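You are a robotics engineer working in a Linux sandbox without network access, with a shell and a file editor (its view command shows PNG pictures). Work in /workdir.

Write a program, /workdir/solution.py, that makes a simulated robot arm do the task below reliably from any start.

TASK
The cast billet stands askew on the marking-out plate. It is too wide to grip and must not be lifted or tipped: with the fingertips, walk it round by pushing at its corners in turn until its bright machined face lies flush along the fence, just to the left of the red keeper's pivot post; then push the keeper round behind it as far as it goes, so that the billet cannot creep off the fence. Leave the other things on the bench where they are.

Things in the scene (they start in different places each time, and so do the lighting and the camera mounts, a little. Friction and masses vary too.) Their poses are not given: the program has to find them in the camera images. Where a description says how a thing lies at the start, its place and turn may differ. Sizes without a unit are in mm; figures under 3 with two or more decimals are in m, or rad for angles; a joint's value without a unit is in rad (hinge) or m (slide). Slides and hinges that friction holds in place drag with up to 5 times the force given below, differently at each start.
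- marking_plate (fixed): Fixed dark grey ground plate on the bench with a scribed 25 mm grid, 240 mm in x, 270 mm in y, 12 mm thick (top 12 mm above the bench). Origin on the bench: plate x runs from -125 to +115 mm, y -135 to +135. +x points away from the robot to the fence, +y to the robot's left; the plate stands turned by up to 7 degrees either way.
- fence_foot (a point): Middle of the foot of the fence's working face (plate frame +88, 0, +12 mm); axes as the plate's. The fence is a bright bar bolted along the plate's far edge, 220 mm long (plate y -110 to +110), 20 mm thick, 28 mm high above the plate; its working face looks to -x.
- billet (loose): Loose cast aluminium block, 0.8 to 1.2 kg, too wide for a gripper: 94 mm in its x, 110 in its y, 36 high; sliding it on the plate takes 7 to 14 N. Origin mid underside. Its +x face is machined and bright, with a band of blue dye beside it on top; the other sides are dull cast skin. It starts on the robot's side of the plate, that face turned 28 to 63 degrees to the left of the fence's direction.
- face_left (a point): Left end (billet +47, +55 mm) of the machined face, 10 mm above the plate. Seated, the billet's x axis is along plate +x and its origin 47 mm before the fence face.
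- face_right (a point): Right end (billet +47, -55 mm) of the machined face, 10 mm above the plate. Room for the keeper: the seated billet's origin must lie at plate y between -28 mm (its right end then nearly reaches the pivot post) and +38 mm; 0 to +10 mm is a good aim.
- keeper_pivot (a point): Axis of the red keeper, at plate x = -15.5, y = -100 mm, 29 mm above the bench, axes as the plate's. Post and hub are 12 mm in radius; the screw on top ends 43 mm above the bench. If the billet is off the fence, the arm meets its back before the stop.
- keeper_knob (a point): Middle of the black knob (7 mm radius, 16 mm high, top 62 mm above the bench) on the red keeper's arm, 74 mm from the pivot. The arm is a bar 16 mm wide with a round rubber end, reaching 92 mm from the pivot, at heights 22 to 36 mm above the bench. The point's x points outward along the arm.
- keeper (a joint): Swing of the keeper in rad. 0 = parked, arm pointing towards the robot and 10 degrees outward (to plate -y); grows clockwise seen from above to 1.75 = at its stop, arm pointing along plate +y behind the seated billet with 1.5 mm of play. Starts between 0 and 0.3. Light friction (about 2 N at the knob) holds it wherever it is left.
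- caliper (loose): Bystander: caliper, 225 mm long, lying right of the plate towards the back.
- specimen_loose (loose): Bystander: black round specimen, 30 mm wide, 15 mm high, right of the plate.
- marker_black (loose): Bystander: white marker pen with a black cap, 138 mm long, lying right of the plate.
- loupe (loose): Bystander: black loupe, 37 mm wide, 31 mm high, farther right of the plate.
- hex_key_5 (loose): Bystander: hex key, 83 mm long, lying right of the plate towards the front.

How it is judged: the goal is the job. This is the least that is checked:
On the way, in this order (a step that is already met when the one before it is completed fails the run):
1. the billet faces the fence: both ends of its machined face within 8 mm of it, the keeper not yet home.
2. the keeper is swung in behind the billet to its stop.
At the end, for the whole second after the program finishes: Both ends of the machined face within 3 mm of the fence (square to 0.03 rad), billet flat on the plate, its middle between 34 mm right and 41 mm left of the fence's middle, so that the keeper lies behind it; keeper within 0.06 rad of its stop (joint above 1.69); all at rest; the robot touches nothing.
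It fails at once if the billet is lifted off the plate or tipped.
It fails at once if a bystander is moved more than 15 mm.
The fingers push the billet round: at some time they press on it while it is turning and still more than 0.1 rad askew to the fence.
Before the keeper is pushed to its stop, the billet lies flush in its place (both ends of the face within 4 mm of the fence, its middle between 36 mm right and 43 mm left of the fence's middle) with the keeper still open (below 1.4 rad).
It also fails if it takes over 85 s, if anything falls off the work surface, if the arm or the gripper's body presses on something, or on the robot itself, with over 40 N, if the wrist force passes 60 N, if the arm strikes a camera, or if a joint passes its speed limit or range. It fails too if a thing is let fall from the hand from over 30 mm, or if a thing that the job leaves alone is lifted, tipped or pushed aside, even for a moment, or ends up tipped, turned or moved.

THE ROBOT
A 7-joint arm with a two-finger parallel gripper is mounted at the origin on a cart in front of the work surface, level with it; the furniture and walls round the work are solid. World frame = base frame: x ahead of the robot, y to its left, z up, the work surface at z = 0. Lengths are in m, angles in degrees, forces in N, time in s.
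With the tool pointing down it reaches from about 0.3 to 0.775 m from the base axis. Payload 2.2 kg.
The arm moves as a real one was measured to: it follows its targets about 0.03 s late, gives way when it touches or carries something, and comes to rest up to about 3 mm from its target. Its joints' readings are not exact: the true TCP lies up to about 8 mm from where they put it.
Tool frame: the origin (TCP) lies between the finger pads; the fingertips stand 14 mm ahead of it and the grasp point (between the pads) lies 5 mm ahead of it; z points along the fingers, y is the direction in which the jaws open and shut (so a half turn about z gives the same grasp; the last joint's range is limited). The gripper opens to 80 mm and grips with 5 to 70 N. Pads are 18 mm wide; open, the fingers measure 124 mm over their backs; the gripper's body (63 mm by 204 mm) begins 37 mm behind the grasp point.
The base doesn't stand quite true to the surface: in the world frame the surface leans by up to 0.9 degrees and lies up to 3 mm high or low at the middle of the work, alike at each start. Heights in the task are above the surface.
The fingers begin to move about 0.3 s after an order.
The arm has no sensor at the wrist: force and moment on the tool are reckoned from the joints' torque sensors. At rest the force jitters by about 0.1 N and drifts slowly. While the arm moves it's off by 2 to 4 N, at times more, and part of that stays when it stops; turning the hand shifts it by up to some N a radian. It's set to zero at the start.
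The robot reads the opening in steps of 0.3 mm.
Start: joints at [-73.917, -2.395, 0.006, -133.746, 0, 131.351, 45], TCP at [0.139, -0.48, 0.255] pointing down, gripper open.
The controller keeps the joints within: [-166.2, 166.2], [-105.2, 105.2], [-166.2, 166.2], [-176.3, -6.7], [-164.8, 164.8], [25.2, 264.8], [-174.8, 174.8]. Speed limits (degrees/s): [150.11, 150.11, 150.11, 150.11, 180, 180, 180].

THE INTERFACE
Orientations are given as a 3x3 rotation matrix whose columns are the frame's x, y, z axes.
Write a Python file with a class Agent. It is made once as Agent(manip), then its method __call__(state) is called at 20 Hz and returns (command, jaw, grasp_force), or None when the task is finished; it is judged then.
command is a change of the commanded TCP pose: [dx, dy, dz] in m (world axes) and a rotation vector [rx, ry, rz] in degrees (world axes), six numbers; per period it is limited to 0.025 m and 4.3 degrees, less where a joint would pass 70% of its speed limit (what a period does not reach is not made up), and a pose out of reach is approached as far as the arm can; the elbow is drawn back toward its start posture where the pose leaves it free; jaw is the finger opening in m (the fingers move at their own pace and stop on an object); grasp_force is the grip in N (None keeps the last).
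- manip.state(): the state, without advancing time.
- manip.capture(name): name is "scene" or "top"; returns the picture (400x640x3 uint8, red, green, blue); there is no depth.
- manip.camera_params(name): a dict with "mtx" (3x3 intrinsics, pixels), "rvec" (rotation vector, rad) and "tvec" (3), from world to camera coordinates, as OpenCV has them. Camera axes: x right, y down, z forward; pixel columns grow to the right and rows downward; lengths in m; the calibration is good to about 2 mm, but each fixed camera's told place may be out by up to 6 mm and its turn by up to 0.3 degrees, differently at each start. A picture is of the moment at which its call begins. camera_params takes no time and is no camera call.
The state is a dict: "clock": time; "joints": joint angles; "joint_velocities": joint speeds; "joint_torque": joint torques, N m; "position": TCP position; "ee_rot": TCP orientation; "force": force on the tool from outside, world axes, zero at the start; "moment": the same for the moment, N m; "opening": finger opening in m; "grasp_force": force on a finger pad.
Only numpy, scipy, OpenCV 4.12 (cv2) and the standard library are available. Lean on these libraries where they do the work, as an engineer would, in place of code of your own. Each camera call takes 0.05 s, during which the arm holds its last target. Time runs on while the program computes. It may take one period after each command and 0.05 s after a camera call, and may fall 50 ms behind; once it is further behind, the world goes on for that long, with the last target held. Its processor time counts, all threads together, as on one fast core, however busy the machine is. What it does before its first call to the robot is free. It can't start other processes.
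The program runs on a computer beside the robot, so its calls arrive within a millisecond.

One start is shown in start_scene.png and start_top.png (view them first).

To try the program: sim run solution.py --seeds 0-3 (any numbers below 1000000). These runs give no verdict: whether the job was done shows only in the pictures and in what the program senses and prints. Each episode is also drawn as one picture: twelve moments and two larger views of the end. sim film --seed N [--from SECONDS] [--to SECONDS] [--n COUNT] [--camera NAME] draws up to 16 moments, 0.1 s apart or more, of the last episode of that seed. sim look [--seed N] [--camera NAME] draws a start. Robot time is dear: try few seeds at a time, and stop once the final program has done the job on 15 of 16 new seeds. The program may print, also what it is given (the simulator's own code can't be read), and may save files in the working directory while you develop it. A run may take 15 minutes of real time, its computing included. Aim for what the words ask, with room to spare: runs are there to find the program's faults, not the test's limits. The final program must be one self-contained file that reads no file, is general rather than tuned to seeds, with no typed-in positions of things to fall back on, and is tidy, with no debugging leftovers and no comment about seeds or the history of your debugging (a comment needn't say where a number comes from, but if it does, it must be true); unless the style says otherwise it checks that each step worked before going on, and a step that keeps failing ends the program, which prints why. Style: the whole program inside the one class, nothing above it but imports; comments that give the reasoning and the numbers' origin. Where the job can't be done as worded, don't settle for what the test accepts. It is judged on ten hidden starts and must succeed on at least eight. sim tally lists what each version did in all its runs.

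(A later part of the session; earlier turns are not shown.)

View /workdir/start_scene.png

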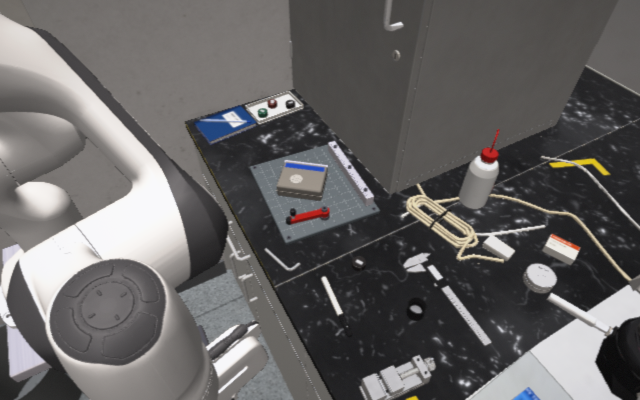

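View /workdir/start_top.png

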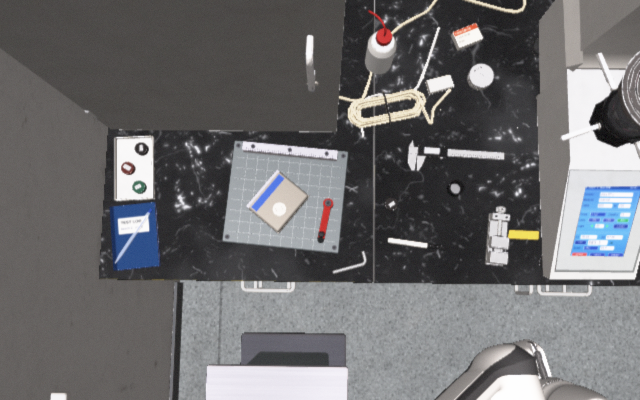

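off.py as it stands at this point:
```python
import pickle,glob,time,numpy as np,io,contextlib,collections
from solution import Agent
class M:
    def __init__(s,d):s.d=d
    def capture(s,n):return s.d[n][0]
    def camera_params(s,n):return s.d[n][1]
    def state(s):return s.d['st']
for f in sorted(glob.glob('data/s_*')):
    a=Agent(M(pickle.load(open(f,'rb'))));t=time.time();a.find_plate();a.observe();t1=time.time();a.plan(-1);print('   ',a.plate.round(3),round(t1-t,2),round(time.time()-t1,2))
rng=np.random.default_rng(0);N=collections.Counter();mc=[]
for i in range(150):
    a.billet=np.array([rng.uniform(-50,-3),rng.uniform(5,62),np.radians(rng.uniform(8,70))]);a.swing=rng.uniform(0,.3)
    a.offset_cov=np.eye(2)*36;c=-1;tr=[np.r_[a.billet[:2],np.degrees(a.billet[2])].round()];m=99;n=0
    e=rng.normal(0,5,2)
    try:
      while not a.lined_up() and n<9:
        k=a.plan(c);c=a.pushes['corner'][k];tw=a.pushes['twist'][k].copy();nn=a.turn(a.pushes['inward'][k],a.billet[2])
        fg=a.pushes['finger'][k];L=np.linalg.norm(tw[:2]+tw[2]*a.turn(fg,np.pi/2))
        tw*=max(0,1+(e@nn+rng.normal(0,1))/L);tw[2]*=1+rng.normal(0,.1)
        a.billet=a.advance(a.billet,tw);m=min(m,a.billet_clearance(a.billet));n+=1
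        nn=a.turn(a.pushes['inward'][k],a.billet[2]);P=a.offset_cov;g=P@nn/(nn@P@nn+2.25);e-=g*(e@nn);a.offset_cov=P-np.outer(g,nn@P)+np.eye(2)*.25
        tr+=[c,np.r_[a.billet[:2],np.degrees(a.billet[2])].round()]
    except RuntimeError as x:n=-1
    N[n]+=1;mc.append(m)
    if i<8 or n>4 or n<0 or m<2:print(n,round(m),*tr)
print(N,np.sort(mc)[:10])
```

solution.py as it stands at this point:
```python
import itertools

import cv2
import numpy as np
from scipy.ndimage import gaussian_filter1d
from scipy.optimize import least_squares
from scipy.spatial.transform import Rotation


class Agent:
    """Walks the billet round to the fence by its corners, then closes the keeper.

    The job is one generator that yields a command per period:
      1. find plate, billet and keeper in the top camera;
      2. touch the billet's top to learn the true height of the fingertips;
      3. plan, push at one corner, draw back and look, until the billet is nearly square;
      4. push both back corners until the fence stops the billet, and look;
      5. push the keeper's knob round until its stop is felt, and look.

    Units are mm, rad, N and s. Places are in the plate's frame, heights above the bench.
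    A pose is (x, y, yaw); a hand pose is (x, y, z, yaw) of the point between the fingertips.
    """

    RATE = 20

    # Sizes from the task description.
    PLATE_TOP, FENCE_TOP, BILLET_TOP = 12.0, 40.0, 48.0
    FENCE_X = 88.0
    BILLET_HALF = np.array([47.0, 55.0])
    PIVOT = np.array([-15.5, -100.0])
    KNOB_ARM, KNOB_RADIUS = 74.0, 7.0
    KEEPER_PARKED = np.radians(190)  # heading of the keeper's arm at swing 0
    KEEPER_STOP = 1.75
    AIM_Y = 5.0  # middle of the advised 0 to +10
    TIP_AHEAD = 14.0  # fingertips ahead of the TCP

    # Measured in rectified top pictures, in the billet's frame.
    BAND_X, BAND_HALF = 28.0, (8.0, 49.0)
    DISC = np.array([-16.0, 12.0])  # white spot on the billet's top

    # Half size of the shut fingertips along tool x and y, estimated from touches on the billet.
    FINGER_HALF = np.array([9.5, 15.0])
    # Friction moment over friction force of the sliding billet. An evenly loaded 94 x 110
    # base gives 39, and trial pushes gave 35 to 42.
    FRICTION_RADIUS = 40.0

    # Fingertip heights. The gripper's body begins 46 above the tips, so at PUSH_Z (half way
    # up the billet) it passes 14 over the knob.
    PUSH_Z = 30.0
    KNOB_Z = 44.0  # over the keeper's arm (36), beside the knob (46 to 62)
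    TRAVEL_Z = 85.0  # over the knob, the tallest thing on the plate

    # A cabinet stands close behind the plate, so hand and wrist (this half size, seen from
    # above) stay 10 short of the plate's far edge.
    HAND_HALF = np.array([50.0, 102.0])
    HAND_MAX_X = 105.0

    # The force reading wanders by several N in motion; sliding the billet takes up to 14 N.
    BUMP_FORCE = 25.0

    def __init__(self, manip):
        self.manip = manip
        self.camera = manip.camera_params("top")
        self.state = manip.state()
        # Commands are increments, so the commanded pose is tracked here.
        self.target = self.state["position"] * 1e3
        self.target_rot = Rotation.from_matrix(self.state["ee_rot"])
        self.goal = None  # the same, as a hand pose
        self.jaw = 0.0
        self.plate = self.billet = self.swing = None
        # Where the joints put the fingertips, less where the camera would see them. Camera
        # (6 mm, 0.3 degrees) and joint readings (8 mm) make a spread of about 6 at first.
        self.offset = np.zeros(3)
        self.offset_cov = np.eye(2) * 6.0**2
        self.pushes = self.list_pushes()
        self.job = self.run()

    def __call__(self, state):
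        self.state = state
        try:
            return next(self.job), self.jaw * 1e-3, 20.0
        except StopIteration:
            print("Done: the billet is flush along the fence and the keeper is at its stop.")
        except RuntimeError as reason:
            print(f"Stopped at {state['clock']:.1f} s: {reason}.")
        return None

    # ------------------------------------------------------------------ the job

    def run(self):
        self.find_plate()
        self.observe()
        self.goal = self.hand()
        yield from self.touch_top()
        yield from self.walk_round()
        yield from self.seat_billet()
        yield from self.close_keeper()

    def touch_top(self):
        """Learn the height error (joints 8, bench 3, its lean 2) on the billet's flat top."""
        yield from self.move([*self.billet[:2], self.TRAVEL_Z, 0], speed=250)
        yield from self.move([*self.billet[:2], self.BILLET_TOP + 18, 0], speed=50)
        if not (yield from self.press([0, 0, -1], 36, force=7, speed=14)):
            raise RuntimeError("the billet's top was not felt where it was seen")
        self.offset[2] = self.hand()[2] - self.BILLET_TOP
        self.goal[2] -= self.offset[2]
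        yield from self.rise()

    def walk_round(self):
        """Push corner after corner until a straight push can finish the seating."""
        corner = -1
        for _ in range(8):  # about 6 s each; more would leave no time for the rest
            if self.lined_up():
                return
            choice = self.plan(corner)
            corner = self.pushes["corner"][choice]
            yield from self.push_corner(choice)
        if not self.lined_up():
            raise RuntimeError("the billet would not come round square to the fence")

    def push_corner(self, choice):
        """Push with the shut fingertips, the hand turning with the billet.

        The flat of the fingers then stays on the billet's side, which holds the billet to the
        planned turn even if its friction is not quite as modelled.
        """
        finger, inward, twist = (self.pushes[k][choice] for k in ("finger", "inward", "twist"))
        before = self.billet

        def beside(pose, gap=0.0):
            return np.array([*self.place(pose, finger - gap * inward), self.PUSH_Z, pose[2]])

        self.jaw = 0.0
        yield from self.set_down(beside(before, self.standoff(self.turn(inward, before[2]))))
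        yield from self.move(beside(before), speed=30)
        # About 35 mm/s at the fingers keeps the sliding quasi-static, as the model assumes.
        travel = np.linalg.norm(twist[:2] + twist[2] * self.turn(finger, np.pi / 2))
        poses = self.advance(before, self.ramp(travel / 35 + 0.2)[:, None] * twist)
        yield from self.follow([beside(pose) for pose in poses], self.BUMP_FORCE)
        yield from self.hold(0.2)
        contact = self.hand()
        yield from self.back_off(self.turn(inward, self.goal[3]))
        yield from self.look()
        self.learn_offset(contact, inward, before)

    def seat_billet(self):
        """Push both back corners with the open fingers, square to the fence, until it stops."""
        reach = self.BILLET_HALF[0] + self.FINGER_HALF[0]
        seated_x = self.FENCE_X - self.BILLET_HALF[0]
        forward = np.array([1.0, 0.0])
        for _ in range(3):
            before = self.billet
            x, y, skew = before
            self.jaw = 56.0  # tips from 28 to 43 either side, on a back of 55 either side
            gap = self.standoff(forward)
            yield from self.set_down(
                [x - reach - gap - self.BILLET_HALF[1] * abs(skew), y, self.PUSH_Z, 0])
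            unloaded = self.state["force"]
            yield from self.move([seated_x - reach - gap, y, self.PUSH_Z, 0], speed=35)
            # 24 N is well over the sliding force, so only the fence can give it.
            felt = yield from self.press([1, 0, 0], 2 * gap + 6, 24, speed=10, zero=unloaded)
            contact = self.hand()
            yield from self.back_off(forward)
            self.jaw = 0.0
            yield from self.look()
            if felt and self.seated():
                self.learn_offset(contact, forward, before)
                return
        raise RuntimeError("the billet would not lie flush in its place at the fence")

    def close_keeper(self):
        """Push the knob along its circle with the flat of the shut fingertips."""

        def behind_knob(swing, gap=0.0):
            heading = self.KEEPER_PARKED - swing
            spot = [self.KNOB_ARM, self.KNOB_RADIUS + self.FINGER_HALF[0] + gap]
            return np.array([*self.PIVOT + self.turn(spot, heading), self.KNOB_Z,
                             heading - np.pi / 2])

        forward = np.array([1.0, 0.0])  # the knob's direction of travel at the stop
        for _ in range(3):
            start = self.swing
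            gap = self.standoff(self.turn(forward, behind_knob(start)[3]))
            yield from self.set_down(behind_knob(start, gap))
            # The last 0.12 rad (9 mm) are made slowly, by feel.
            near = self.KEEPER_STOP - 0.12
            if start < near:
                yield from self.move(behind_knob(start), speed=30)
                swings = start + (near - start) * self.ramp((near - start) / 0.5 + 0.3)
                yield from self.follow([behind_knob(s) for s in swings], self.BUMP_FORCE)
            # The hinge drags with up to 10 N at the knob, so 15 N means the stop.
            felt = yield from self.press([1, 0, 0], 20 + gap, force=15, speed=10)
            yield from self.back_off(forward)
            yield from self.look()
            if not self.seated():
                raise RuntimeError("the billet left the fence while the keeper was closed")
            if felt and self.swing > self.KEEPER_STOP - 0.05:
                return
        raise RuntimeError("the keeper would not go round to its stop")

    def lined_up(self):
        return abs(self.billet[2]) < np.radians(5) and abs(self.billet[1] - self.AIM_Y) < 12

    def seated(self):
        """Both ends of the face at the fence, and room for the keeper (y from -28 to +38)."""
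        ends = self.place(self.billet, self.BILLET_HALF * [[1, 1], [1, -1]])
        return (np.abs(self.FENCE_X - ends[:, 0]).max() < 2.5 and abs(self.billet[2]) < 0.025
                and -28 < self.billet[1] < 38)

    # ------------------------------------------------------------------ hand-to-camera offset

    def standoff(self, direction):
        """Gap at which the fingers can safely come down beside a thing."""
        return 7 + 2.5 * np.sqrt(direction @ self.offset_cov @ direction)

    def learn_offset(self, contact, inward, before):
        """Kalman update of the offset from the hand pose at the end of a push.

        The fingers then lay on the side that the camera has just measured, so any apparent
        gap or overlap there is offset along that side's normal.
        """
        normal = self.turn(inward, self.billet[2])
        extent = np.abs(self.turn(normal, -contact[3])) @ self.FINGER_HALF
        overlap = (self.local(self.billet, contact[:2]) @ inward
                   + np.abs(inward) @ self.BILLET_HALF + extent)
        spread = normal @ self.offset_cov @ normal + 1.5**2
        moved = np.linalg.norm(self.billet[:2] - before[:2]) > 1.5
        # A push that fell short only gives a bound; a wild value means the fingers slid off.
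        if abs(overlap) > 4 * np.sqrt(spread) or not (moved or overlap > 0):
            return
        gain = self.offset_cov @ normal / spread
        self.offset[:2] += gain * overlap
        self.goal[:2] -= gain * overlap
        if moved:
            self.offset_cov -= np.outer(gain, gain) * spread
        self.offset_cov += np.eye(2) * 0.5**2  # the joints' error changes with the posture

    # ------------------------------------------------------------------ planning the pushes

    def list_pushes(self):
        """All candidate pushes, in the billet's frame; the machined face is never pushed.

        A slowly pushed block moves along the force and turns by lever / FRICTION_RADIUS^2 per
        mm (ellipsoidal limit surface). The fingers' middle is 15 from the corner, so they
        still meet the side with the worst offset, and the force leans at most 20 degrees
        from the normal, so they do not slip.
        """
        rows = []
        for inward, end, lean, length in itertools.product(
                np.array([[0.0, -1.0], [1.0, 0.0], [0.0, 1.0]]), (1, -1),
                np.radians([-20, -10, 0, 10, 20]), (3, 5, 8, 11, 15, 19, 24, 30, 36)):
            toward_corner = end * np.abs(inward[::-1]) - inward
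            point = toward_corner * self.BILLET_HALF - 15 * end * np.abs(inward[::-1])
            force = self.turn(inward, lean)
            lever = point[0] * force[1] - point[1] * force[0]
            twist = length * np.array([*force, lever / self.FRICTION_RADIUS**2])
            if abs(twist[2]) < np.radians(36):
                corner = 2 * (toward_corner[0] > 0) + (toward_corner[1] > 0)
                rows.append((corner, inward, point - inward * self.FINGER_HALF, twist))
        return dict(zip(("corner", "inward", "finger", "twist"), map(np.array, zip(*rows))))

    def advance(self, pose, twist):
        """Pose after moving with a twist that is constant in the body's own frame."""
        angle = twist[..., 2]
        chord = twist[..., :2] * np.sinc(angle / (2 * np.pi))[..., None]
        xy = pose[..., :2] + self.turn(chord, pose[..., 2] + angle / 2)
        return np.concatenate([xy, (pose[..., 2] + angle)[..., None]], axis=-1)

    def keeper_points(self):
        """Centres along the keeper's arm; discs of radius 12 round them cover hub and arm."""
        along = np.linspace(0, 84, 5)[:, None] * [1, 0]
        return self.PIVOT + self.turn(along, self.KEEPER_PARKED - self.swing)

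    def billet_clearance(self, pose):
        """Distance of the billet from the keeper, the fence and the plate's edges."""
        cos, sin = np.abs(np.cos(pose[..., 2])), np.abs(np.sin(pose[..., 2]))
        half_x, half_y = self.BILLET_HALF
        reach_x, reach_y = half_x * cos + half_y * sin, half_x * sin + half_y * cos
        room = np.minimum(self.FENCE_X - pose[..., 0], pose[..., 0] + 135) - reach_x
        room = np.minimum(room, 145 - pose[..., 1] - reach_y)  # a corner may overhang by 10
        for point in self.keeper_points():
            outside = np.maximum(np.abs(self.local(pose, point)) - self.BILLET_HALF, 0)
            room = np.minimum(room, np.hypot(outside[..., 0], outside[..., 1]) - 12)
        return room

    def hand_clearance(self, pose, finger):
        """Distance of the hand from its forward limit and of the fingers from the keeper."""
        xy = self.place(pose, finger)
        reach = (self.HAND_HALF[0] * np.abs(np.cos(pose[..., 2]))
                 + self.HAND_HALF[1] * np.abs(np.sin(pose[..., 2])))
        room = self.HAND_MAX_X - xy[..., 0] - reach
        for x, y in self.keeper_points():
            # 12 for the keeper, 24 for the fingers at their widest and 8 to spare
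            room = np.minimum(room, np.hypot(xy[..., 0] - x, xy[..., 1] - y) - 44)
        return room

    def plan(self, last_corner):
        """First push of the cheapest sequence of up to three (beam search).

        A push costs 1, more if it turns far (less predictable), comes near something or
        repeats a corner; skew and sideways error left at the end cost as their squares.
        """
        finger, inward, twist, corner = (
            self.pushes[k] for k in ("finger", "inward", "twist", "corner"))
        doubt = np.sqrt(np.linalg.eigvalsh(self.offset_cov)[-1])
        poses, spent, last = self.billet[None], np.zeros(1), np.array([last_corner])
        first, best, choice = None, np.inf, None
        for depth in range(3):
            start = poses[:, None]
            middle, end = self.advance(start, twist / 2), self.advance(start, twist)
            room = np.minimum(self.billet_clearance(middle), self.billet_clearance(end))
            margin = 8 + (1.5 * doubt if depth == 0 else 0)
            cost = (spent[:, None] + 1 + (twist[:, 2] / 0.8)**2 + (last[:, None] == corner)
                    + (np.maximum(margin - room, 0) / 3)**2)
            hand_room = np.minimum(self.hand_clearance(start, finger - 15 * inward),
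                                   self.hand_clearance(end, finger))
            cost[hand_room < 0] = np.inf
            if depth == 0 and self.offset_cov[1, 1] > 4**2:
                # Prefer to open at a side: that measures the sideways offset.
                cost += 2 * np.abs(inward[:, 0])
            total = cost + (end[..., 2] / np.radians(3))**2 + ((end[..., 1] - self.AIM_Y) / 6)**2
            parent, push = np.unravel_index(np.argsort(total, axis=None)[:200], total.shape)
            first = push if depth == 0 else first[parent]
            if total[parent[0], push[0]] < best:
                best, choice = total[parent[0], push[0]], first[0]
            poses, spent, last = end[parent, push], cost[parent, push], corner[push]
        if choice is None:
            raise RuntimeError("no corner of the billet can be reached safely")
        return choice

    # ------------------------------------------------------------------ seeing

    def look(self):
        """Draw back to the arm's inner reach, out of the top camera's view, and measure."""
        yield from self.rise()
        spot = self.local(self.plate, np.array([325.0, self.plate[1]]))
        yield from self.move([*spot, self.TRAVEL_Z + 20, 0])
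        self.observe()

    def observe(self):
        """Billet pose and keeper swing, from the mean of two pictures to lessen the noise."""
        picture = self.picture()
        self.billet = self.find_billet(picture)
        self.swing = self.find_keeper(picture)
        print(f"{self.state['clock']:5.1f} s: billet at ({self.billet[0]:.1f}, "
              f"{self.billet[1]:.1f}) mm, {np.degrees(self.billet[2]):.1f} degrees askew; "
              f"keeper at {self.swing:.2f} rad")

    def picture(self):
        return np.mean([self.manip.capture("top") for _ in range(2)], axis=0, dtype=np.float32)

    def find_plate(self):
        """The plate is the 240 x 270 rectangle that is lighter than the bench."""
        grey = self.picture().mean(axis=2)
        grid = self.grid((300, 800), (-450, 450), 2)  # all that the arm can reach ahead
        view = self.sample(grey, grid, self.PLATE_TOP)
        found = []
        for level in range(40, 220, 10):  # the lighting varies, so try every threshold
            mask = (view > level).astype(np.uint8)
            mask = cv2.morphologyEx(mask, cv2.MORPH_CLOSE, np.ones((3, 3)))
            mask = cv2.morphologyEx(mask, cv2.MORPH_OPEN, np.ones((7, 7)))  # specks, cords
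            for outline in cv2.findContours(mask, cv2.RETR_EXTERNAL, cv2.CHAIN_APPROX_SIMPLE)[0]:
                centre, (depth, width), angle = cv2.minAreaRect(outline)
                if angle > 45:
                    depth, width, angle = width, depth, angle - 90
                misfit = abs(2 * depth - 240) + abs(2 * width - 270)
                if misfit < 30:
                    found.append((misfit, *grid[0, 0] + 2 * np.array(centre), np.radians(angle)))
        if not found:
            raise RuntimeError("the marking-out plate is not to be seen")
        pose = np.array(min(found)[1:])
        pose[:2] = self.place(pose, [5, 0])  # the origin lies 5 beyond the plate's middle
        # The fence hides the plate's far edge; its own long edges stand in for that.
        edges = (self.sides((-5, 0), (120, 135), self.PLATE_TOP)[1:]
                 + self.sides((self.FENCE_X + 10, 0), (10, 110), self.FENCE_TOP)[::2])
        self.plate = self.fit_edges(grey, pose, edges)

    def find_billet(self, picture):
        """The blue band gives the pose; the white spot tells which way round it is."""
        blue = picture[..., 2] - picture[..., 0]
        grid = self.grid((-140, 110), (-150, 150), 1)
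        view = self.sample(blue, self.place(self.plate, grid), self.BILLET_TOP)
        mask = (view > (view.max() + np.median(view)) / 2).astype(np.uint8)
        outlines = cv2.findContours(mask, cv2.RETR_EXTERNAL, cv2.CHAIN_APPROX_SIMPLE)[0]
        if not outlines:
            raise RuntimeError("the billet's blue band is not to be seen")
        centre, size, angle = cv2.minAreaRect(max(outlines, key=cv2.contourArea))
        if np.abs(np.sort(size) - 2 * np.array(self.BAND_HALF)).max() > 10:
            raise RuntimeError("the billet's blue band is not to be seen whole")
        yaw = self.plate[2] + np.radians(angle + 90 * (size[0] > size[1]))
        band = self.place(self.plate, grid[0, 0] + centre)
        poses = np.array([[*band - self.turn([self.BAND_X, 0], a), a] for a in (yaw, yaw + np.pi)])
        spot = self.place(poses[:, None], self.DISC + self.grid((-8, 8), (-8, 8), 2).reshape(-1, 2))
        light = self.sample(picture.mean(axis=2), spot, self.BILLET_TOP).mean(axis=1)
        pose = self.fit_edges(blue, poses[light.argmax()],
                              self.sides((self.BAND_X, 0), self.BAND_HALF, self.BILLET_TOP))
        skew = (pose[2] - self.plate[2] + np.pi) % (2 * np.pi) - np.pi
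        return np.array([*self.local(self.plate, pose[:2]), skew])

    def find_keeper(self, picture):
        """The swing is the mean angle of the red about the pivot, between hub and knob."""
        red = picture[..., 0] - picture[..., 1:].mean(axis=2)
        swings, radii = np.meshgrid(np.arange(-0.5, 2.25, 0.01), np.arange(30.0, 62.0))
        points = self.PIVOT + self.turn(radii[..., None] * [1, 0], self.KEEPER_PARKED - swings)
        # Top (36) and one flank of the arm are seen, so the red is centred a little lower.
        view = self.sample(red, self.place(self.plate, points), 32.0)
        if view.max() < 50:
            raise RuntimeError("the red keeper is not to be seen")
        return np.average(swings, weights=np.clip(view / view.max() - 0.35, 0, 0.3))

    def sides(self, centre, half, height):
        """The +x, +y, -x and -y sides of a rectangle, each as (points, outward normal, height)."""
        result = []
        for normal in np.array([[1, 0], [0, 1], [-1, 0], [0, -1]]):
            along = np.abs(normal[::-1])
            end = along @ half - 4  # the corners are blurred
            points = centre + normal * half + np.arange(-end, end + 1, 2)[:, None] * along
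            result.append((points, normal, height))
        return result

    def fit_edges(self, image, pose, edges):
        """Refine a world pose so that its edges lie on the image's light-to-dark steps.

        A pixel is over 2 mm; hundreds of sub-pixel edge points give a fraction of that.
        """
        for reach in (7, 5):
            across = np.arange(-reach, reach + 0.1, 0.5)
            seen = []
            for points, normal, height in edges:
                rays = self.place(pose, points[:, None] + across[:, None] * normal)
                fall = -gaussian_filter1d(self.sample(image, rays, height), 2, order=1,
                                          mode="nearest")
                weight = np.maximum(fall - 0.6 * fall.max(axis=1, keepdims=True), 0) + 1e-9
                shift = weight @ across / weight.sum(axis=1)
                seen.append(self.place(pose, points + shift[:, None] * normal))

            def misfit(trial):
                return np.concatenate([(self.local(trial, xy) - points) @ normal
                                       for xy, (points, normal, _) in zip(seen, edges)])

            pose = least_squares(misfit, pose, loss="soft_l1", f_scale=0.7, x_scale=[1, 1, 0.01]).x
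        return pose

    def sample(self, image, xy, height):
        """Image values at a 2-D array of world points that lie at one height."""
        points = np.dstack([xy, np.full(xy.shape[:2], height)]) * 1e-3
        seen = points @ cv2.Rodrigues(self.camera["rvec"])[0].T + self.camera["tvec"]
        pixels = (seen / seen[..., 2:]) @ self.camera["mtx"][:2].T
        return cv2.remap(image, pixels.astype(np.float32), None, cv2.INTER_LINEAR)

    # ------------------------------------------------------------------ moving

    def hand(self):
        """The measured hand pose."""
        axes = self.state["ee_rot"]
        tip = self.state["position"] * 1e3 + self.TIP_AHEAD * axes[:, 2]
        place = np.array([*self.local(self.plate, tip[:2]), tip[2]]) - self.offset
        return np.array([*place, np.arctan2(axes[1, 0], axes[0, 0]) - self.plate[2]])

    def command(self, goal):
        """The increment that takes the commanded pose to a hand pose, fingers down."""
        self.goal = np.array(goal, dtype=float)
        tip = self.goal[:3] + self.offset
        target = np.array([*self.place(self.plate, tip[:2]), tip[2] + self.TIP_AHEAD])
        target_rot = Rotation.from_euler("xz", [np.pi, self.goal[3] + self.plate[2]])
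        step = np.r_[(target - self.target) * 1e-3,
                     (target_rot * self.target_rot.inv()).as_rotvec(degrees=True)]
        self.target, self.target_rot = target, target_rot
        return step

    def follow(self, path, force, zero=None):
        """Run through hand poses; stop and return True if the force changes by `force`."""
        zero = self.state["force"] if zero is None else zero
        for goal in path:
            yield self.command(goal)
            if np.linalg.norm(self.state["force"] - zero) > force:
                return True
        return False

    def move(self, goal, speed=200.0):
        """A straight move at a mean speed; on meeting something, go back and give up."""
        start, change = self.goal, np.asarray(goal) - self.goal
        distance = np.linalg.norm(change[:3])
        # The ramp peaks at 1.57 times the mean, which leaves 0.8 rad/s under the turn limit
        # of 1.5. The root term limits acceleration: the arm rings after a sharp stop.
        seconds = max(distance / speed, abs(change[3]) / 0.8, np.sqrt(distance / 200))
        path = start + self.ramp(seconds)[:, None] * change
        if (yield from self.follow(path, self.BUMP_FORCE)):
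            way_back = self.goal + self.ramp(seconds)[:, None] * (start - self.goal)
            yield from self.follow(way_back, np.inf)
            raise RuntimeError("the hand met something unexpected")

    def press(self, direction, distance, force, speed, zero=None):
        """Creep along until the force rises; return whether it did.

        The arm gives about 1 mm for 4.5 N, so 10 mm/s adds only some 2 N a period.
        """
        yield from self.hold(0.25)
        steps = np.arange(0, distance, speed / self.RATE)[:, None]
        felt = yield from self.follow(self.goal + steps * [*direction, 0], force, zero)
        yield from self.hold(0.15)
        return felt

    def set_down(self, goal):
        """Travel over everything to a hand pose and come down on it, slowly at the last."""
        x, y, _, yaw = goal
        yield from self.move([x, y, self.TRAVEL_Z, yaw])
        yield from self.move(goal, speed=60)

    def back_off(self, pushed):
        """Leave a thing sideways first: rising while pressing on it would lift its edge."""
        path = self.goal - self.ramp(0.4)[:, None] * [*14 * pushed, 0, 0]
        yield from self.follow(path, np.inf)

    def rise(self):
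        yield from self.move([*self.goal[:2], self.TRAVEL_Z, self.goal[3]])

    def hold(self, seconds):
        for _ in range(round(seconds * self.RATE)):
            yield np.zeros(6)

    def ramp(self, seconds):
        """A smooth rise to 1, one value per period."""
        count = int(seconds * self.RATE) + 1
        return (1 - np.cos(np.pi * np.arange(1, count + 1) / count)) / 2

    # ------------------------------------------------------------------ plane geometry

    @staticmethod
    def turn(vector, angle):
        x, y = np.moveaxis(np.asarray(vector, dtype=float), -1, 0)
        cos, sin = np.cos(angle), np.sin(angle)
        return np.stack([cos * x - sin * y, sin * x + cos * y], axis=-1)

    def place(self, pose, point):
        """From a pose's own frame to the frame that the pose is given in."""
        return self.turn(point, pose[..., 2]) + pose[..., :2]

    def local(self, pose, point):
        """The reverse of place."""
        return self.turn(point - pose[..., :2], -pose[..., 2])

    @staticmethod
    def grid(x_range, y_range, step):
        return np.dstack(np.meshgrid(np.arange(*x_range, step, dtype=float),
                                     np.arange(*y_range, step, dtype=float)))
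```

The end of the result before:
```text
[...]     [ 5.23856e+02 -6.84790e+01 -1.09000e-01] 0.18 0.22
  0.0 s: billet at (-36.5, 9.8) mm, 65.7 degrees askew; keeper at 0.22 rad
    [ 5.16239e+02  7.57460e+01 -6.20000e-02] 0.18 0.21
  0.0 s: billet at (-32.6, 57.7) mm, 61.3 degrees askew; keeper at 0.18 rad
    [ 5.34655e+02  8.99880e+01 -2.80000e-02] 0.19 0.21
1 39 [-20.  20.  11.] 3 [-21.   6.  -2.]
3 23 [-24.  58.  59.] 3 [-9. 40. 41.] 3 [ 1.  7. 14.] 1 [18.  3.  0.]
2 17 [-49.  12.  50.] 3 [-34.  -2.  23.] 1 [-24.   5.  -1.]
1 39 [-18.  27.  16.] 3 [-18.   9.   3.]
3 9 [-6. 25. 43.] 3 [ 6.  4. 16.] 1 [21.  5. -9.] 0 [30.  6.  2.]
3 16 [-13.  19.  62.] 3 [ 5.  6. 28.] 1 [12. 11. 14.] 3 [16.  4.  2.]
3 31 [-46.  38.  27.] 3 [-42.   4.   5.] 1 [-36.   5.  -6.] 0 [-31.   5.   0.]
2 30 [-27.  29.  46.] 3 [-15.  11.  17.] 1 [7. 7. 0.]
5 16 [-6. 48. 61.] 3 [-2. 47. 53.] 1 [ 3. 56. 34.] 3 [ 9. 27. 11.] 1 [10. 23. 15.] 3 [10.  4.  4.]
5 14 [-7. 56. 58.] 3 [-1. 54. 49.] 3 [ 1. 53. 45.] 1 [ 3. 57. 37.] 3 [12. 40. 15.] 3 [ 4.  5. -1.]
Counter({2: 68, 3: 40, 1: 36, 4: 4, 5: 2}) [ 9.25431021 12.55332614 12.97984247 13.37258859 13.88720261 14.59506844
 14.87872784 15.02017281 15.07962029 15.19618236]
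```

```bash
cd /workdir; sim run solution.py --seeds 0-3
```

```text
seed 0: ran (38.05 s)
  peaks (forces smoothed over 0.04 s; joint_speed as a share of its limit): {'wrist_N': 24.27, 'joint_speed': 0.5}
  printed:
      0.0 s: billet at (-20.2, 23.2) mm, 48.4 degrees askew; keeper at 0.14 rad
     12.2 s: billet at (-5.7, 1.9) mm, 20.6 degrees askew; keeper at 0.14 rad
     18.1 s: billet at (8.6, 3.9) mm, -1.9 degrees askew; keeper at 0.14 rad
     25.8 s: billet at (40.8, 4.4) mm, -0.6 degrees askew; keeper at 0.14 rad
     36.6 s: billet at (40.8, 4.4) mm, -0.6 degrees askew; keeper at 1.73 rad
    Done: the billet is flush along the fence and the keeper is at its stop.
seed 1: ran (37.6 s)
  peaks (forces smoothed over 0.04 s; joint_speed as a share of its limit): {'wrist_N': 24.96, 'joint_speed': 0.51}
  printed:
      0.0 s: billet at (-44.7, 42.0) mm, 23.6 degrees askew; keeper at 0.15 rad
     11.3 s: billet at (-46.6, 12.0) mm, 11.9 degrees askew; keeper at 0.15 rad
     16.6 s: billet at (-36.8, 9.1) mm, 1.7 degrees askew; keeper at 0.15 rad
     25.5 s: billet at (40.6, 6.7) mm, -0.5 degrees askew; keeper at 0.15 rad
     36.2 s: billet at (40.6, 6.7) mm, -0.5 degrees askew; keeper at 1.74 rad
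    Done: the billet is flush along the fence and the keeper is at its stop.
seed 2: ran (34.25 s)
  peaks (forces smoothed over 0.04 s; joint_speed as a share of its limit): {'wrist_N': 23.39, 'joint_speed': 0.5}
  printed:
      0.0 s: billet at (-33.3, 28.6) mm, 35.9 degrees askew; keeper at 0.06 rad
     12.4 s: billet at (-21.6, 7.0) mm, 1.1 degrees askew; keeper at 0.06 rad
     21.7 s: billet at (41.0, 5.4) mm, -0.5 degrees askew; keeper at 0.06 rad
     32.9 s: billet at (41.0, 5.4) mm, -0.5 degrees askew; keeper at 1.73 rad
    Done: the billet is flush along the fence and the keeper is at its stop.
seed 3: ran (33.55 s)
  peaks (forces smoothed over 0.04 s; joint_speed as a share of its limit): {'wrist_N': 24.2, 'joint_speed': 0.47}
  printed:
      0.0 s: billet at (-28.0, 33.3) mm, 21.9 degrees askew; keeper at 0.23 rad
     11.5 s: billet at (-25.7, -2.5) mm, -1.4 degrees askew; keeper at 0.23 rad
     21.6 s: billet at (40.9, -2.1) mm, -0.3 degrees askew; keeper at 0.23 rad
     32.1 s: billet at (40.9, -2.1) mm, -0.3 degrees askew; keeper at 1.74 rad
    Done: the billet is flush along the fence and the keeper is at its stop.
seed 0 drawn, picture: /workdir/pics/film_13_0.png
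seed 1 drawn, picture: /workdir/pics/film_13_1.png
seed 2 drawn, picture: /workdir/pics/film_13_2.png
seed 3 drawn, picture: /workdir/pics/film_13_3.png
4 run
```

View /workdir/pics/film_13_0.png

```bash
cd /workdir; sim film --seed 0 --from 21 --to 35.5 --n 16
```

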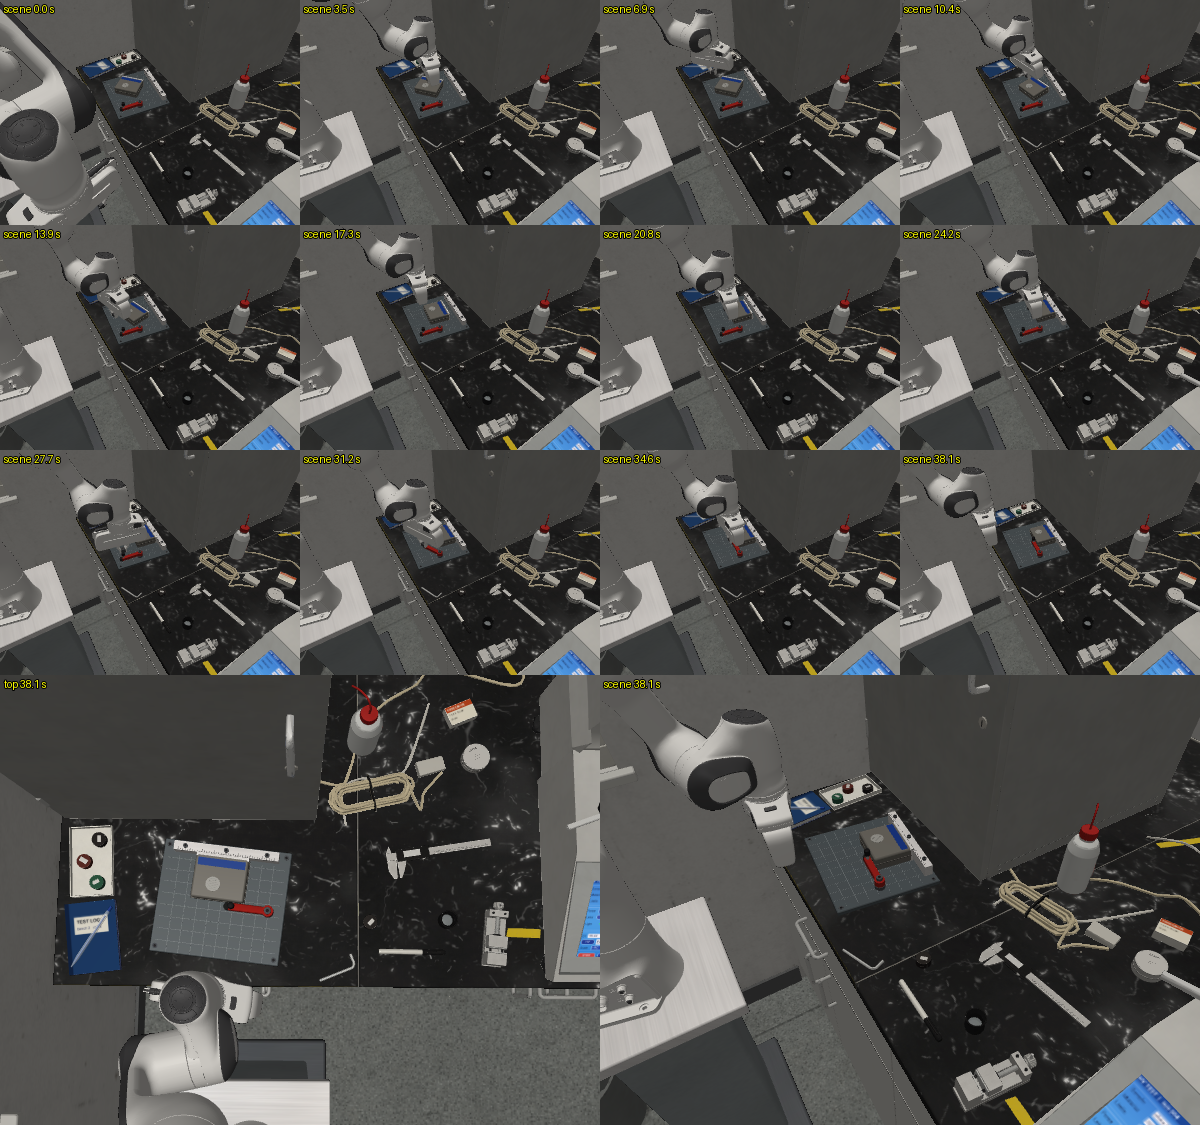

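```text
picture: /workdir/pics/part_0_0.png
```

View /workdir/pics/part_0_0.png

```bash
cd /workdir; cat > bias.py <<'E'
import pickle,glob,numpy as np
from solution import Agent
class M:
    def __init__(s,d):s.d=d
    def capture(s,n):return s.d[n][0]
    def camera_params(s,n):return s.d[n][1]
    def state(s):return s.d['st']
for f in sorted(glob.glob('data/s_*')):
    a=Agent(M(pickle.load(open(f,'rb'))));a.find_plate();p=a.picture();b=a.find_billet(p);g=p.mean(2)
    w=np.r_[a.place(a.plate,b[:2]),b[2]+a.plate[2]]
    face=a.fit_edges(g,w,a.sides((0,0),(47,55),48)[:1])
    fence=a.fit_edges(g,a.plate,a.sides((98,0),(10,110),40)[2:3])
    fence2=a.fit_edges(g,a.plate,a.sides((98,0),(10,110),40)[0:1])
    lng=a.fit_edges(p[...,2]-p[...,0],w,a.sides((28,0),(8,49),48)[::2])
    print(np.degrees([face[2]-w[2],lng[2]-w[2],fence[2]-a.plate[2],fence2[2]-a.plate[2]]).round(2))
E
python3 bias.py
```

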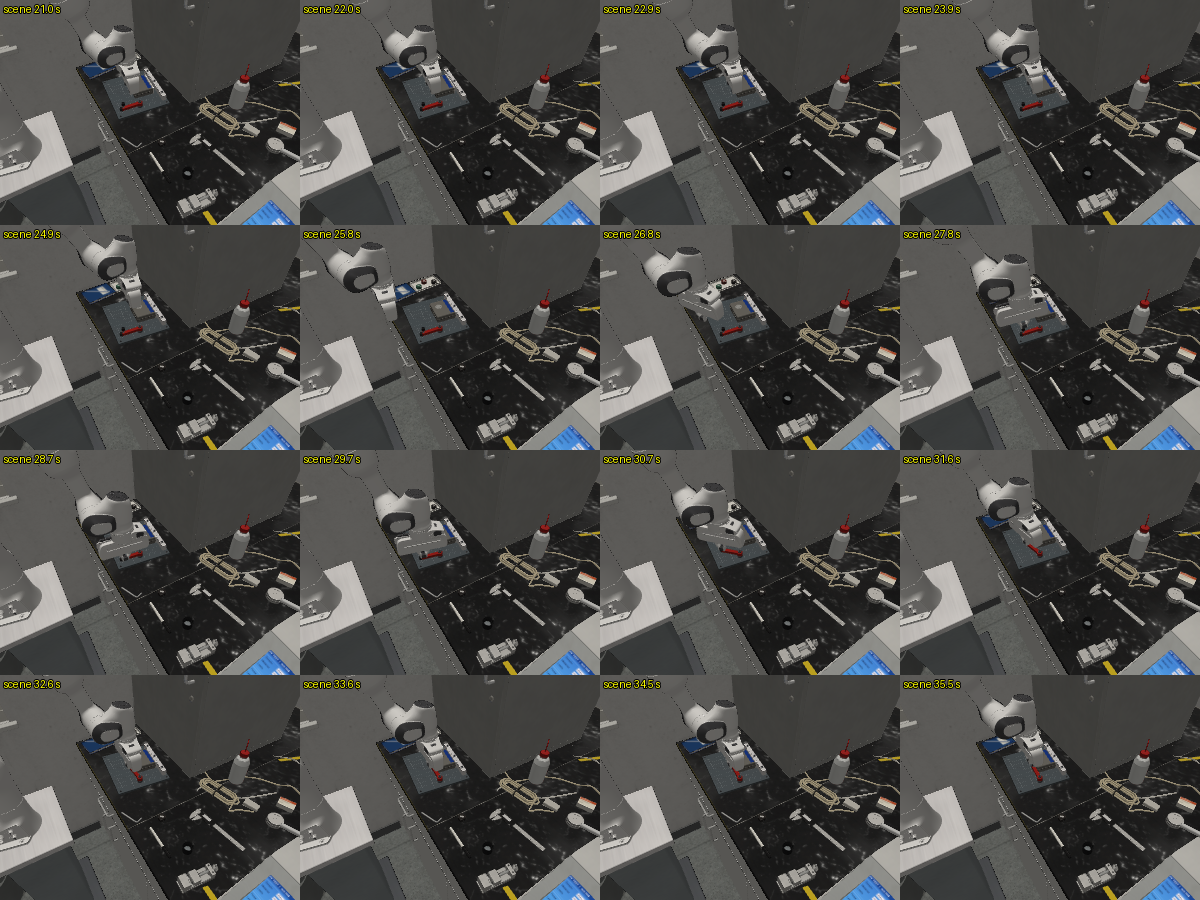

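```text
[ 0.42  0.01 -0.   -0.15]
[ 0.69 -1.02 -0.09 -0.48]
[-3.11 -0.46  0.57 -0.34]
[ 0.1   0.37  0.82 -0.06]
[-0.03  1.15 -0.56 -0.05]
[-0.72 -0.71  0.08  0.1 ]
[ 0.34 -0.07 -0.56 -0.13]
[-0.08  0.27 -0.06 -0.06]
```

```bash
cd /workdir; python3 - <<'E'
s=open('solution.py').read()
def r(a,b):
    global s
    assert s.count(a)==1,a
    s=s.replace(a,b)
r('''        """Push corner after corner until a straight push can finish the seating."""
        corner = -1
        for _ in range(8):  # about 6 s each; more would leave no time for the rest
            if self.lined_up():
                return
            choice = self.plan(corner)
            corner = self.pushes["corner"][choice]
            yield from self.push_corner(choice)
        if not self.lined_up():
            raise RuntimeError("the billet would not come round square to the fence")
''','''        """Push corner after corner until a straight push can finish the seating.

        A walk has at least two steps; they also measure the offset in two directions.
        """
        corner = None
        for step in range(8):  # about 6 s each; more would leave no time for the rest
            choice = self.plan(corner)
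            corner = self.pushes["corner"][choice]
            yield from self.push_corner(choice)
            if step > 0 and self.lined_up():
                return
        raise RuntimeError("the billet would not come round square to the fence")
''')
r("np.radians(36):","np.radians(28):  # small steps stay predictable")
r('''(last[:, None] == corner)
                    + (np''','''4 * (last[:, None] == corner)
                    + (np''')
r('''            cost = (spent[:, None] + 1 + (twist[:, 2] / 0.8)**2 + 4 * (last[:, None] == corner)
                    + (np.maximum(margin - room, 0) / 3)**2)''','''            cost = (spent[:, None] + 1 + (twist[:, 2] / 0.8)**2 + 4 * (last[:, None] == corner)
                    + (np.maximum(margin - room, 0) / 3)**2)''')
r("if depth == 0 and self.offset_cov[1, 1] > 4**2:","opening = depth == 0 and last_corner is None\n            if opening:")
r("if total[parent[0], push[0]] < best:","if not opening and total[parent[0], push[0]] < best:")
r("np.array([last_corner])","np.array([-1 if last_corner is None else last_corner])")
r('''        poses, spent, last = self.billet[None], np.zeros(1), np.array([-1 if last_corner is None else last_corner])
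''','''        poses, spent = self.billet[None], np.zeros(1)
        last = np.array([-1 if last_corner is None else last_corner])
''')
open('solution.py','w').write(s)
o=open('off.py').read()
o=o.replace("a.plan(-1)","a.plan(None)").replace("c=-1;","c=None;").replace("while not a.lined_up() and","while (n<2 or not a.lined_up()) and").replace("n>4","n>5")
open('off.py','w').write(o)
E
python3 off.py | tail -n +17
cat > devtail.py <<'E'

import pickle,time
_A=Agent
class Agent(_A):
    def back_off(s,p):
        h=s.hand();print('      contact',h[:3].round(1),'yaw',np.degrees(h[3]).round(2),'lag',(s.goal-h)[:3].round(1),'F',s.state['force'].round(1),'offset',s.offset.round(1))
        yield from _A.back_off(s,p)
    def picture(s):
        p=_A.picture(s);s.lastpic=p;return p
    def close_keeper(s):
        pickle.dump((s.lastpic,s.camera,s.plate,s.billet),open(f'/workdir/data/f_{time.time_ns()}.pkl','wb'))
        yield from _A.close_keeper(s)
E
cat solution.py devtail.py > dev.py; sim run dev.py --seeds 4-7
```

```text
2 39 [-20.  20.  11.] 3 [-23.   7.   4.] 1 [-20.   6.   2.]
3 18 [-12.   5.  61.] 3 [-5.  3. 50.] 1 [ 3. 13. 26.] 3 [11.  0. -4.]
2 19 [-18.  42.  46.] 3 [-6. 15. 22.] 1 [19. 11.  2.]
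2 33 [-44.  46.  41.] 3 [-36.  12.  24.] 1 [-9.  8.  0.]
2 27 [-22.  24.  32.] 3 [-18.   7.  17.] 1 [ 2.  6. -3.]
2 14 [-9.  8. 29.] 3 [-7.  5. 24.] 1 [25.  1.  2.]
3 29 [-46.  38.  27.] 3 [-45.  10.  18.] 1 [-16.   2.  -7.] 0 [-4.  5.  1.]
2 30 [-27.  29.  46.] 3 [-15.  11.  17.] 1 [7. 7. 0.]
Counter({2: 77, 3: 61, 4: 10, 5: 2}) [ 8.19049591 13.3529076  13.54403053 13.71236605 14.20115242 14.28663218
 14.51090651 14.53638417 14.66416119 15.21109251]
seed 4: ran (38.0 s)
  peaks (forces smoothed over 0.04 s; joint_speed as a share of its limit): {'wrist_N': 24.33, 'joint_speed': 0.48}
  printed:
      0.0 s: billet at (-7.8, 46.5) mm, 18.0 degrees askew; keeper at 0.27 rad
          contact [-56.8  85.4  30.6] yaw 23.93 lag [ 1.1  0.7 -0.6] F [4.9 3.  0.5] offset [0.  0.  3.6]
     10.6 s: billet at (-0.5, 38.7) mm, 23.3 degrees askew; keeper at 0.27 rad
          contact [32.2 79.  30.4] yaw -0.27 lag [ 0.4 -0.2 -0.4] F [ 5.4  0.6 -0.2] offset [ 1.8 -4.3  3.6]
     17.4 s: billet at (1.6, 5.8) mm, 0.7 degrees askew; keeper at 0.27 rad
          contact [-12.2   4.1  31.4] yaw 0.24 lag [11.6  1.7 -1.4] F [-18.1   0.4  11.8] offset [ 5.  -2.3  3.6]
     26.1 s: billet at (40.4, 4.0) mm, -0.6 degrees askew; keeper at 0.27 rad
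          contact [-30.7 -30.   45.2] yaw 6.57 lag [11.8  1.6 -1.2] F [-16.8   1.2  11.2] offset [ 8.6 -1.6  3.6]
     36.6 s: billet at (40.4, 4.0) mm, -0.6 degrees askew; keeper at 1.75 rad
    Done: the billet is flush along the fence and the keeper is at its stop.
seed 5: ran (36.55 s)
  peaks (forces smoothed over 0.04 s; joint_speed as a share of its limit): {'wrist_N': 24.82, 'joint_speed': 0.49}
  printed:
      0.0 s: billet at (-24.5, 22.0) mm, 12.6 degrees askew; keeper at 0.00 rad
          contact [-3.9 80.  30.4] yaw 6.61 lag [ 0.3  0.5 -0.4] F [-0.4 -1.6 -0.1] offset [0.  0.  3.5]
     10.6 s: billet at (-27.0, 5.8) mm, 6.1 degrees askew; keeper at 0.00 rad
          contact [-79.6  44.1  31. ] yaw 0.58 lag [ 0.7  0.6 -1. ] F [-2.1 -2.6 -0.1] offset [-0.1  1.2  3.5]
     15.5 s: billet at (-24.4, 6.3) mm, 1.6 degrees askew; keeper at 0.00 rad
          contact [-14.7   4.6  31.6] yaw 0.21 lag [11.9  1.7 -1.6] F [-20.9  -3.6  12.7] offset [2.4 1.4 3.5]
     24.0 s: billet at (40.4, 3.9) mm, -0.6 degrees askew; keeper at 0.00 rad
          contact [-30.9 -28.7  44.9] yaw 6.58 lag [ 9.   0.3 -0.9] F [-15.5  -2.3   8.6] offset [3.2 1.5 3.5]
     35.1 s: billet at (40.4, 3.9) mm, -0.6 degrees askew; keeper at 1.74 rad
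    Done: the billet is flush along the fence and the keeper is at its stop.
seed 6: ran (45.05 s)
  peaks (forces smoothed over 0.04 s; joint_speed as a share of its limit): {'wrist_N': 23.68, 'joint_speed': 0.5}
  printed:
      0.0 s: billet at (-32.6, 57.7) mm, 61.3 degrees askew; keeper at 0.18 rad
          contact [-31.9 109.3  30.8] yaw 37.76 lag [ 0.8  0.3 -0.8] F [-7.5  1.3  1.6] offset [0.  0.  6.1]
     12.4 s: billet at (-12.9, 34.9) mm, 38.8 degrees askew; keeper at 0.18 rad
          contact [-63.5  51.1  31.2] yaw 24.18 lag [ 1.3  1.  -1.2] F [-8.9 -2.7  2.6] offset [ 0.2 -0.2  6.1]
     18.2 s: billet at (1.3, 36.9) mm, 25.5 degrees askew; keeper at 0.18 rad
          contact [32.4 77.9 30.2] yaw 1.9 lag [ 0.5  0.3 -0.2] F [-6.3  0.6 -2.1] offset [3.5 2.4 6.1]
     25.1 s: billet at (3.6, 6.4) mm, 2.2 degrees askew; keeper at 0.18 rad
          contact [-14.3   4.8  31.4] yaw 0.18 lag [11.5  1.6 -1.4] F [-26.3  -2.7  11.9] offset [3.5 2.6 6.1]
     33.0 s: billet at (40.9, 4.4) mm, -0.3 degrees askew; keeper at 0.18 rad
          contact [-30.9 -29.1  44.9] yaw 6.6 lag [10.4  0.7 -0.9] F [-24.8  -1.7   8.4] offset [4.2 2.6 6.1]
     43.6 s: billet at (40.9, 4.4) mm, -0.3 degrees askew; keeper at 1.73 rad
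    Done: the billet is flush along the fence and the keeper is at its stop.
seed 7: ran (48.9 s)
  peaks (forces smoothed over 0.04 s; joint_speed as a share of its limit): {'wrist_N': 23.52, 'joint_speed': 0.49}
  printed:
      0.0 s: billet at (-36.5, 9.8) mm, 65.7 degrees askew; keeper at 0.22 rad
          contact [-55.2  77.8  31.2] yaw 46.46 lag [ 0.7  0.8 -1.2] F [-5.7  1.4  3.3] offset [0.  0.  4.9]
     11.9 s: billet at (-25.7, 6.9) mm, 48.4 degrees askew; keeper at 0.22 rad
          contact [-83.4  24.7  31.3] yaw 26.86 lag [ 1.   1.5 -1.3] F [-4.7 -0.4  2.2] offset [ 0.8 -0.7  4.9]
     18.0 s: billet at (-15.7, 13.3) mm, 30.5 degrees askew; keeper at 0.22 rad
          contact [ 8.4 79.2 30.6] yaw 11.29 lag [ 0.7  0.7 -0.6] F [-2.9  2.4 -0.4] offset [4.1 2.8 4.9]
     24.1 s: billet at (-8.1, 4.0) mm, 11.8 degrees askew; keeper at 0.22 rad
          contact [-57.7  43.5  30.8] yaw 0.37 lag [ 0.8  1.  -0.8] F [-4.   0.9  1.4] offset [4.1 2.9 4.9]
     29.1 s: billet at (-1.5, 4.9) mm, 0.3 degrees askew; keeper at 0.22 rad
          contact [-14.8   3.3  31.4] yaw 0.18 lag [11.4  1.6 -1.4] F [-23.9  -1.   10.6] offset [4.3 2.9 4.9]
     36.9 s: billet at (40.9, 4.6) mm, -0.2 degrees askew; keeper at 0.22 rad
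          contact [-31.  -30.1  45.3] yaw 6.6 lag [11.1  1.7 -1.3] F [-22.6   0.    9.8] offset [4.7 2.9 4.9]
     47.5 s: billet at (40.9, 4.6) mm, -0.2 degrees askew; keeper at 1.73 rad
    Done: the billet is flush along the fence and the keeper is at its stop.
seed 4 drawn, picture: /workdir/pics/film_17_4.png
seed 5 drawn, picture: /workdir/pics/film_17_5.png
seed 6 drawn, picture: /workdir/pics/film_17_6.png
seed 7 drawn, picture: /workdir/pics/film_17_7.png
4 run
```

```bash
cd /workdir; python3 - <<'E'
s=open('solution.py').read()
def r(a,b):
    global s
    assert s.count(a)==1,a
    s=s.replace(a,b)
r('''            # 24 N is well over the sliding force, so only the fence can give it.
''','''            # 24 N is well over the sliding force, so only the fence can give it. The arm
            # yields about 12 under that force, hence the extra travel.
''')
r("2 * gap + 6, 24","2 * gap + 16, 24")
r("20 + gap, force=15","26 + gap, force=15")
r("The arm gives about 1 mm for 4.5 N, so 10 mm/s adds only some 2 N a period.","The arm yields at 2 to 5 N per mm, so at these speeds a period adds only a few N.")
r('''        A push costs 1, more if it turns far (less predictable), comes near something or
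        repeats a corner; skew and sideways error left at the end cost as their squares.
''','''        A push costs 1, more if it turns far (less predictable) or the wrong way, comes near
        something or repeats a corner. Skew and sideways error left over cost their squares.
''')
r('''            cost = (spent''','''            wrong_way = np.maximum(np.abs(end[..., 2]) - np.abs(start[..., 2]), 0)
            cost = (spent''')
r("+ (np.maximum(margin - room, 0) / 3)**2)","+ wrong_way / np.radians(3) + (np.maximum(margin - room, 0) / 3)**2)")
open('solution.py','w').write(s)
E
python3 off.py | tail -n +17
cat > bias.py <<'E'
import pickle,glob,numpy as np,cv2
from solution import Agent
from scipy.ndimage import gaussian_filter1d as gf
V=[]
for f in sorted(glob.glob('data/f_*')):
    p,cam,plate,b=pickle.load(open(f,'rb'));a=Agent.__new__(Agent);a.camera=cam
    def ang(img,x,y0,y1,z,sg):
        G=a.grid((x-5,x+5.1),(y0,y1),.5);v=a.sample(img,a.place(plate,G),z);g=sg*gf(v,2,order=1,mode='nearest');w=np.maximum(g-.5*g.max(1,keepdims=True),0)
        e=(w*G[...,0]).sum(1)/w.sum(1);return -np.degrees(np.polyfit(G[:,0,1],e,1)[0])
    g=p.mean(2);bl=p[...,2]-p[...,0];y=b[1]
    print(np.round([np.degrees(b[2]),ang(bl,61,y-44,y+44,48,1),ang(bl,77,y-44,y+44,48,-1),ang(g,-3,y-48,y+48,48,1),ang(g,108,-105,105,40,-1),ang(g,-125,-125,125,12,1)],2))
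    V.append(a.sample(p,a.place(plate,a.grid((-20,120),(-70,80),.2)),45))
cv2.imwrite('avg.png',np.mean(V,0)[...,::-1].astype('u1'))
E
python3 bias.py
```

View /workdir/avg.png

```text
2 39 [-20.  20.  11.] 3 [-23.   7.   4.] 1 [-20.   6.   2.]
3 18 [-12.   5.  61.] 3 [-5.  3. 50.] 1 [ 3. 13. 26.] 3 [11.  0. -4.]
2 19 [-18.  42.  46.] 3 [-6. 15. 22.] 1 [19. 11.  2.]
2 33 [-44.  46.  41.] 3 [-36.  12.  24.] 1 [-9.  8.  0.]
2 27 [-22.  24.  32.] 3 [-18.   7.  17.] 1 [ 2.  6. -3.]
2 14 [-9.  8. 29.] 3 [-7.  5. 24.] 1 [25.  1.  2.]
3 29 [-46.  38.  27.] 3 [-45.  10.  18.] 1 [-16.   2.  -7.] 0 [-4.  5.  1.]
2 30 [-27.  29.  46.] 3 [-15.  11.  17.] 1 [7. 7. 0.]
6 7 [-4. 56. 68.] 1 [-1. 66. 53.] 3 [ 3. 61. 47.] 1 [ 6. 66. 39.] 3 [13. 30. 23.] 0 [11. 41. 15.] 3 [4. 5. 1.]
Counter({2: 71, 3: 62, 4: 14, 5: 2, 6: 1}) [ 6.9859338   7.1378992   9.05564541  9.31504403 10.02413397 10.40296218
 12.20199695 12.26076739 13.3529076  14.18884844]
[-0.64 -0.61 -0.62 -0.6  -0.04  0.04]
[-0.56 -0.53 -0.58 -0.39  0.1   0.16]
[-0.26 -0.24 -0.29 -0.11 -0.14  0.09]
[-0.21 -0.17 -0.27 -0.09 -0.09  0.03]
```

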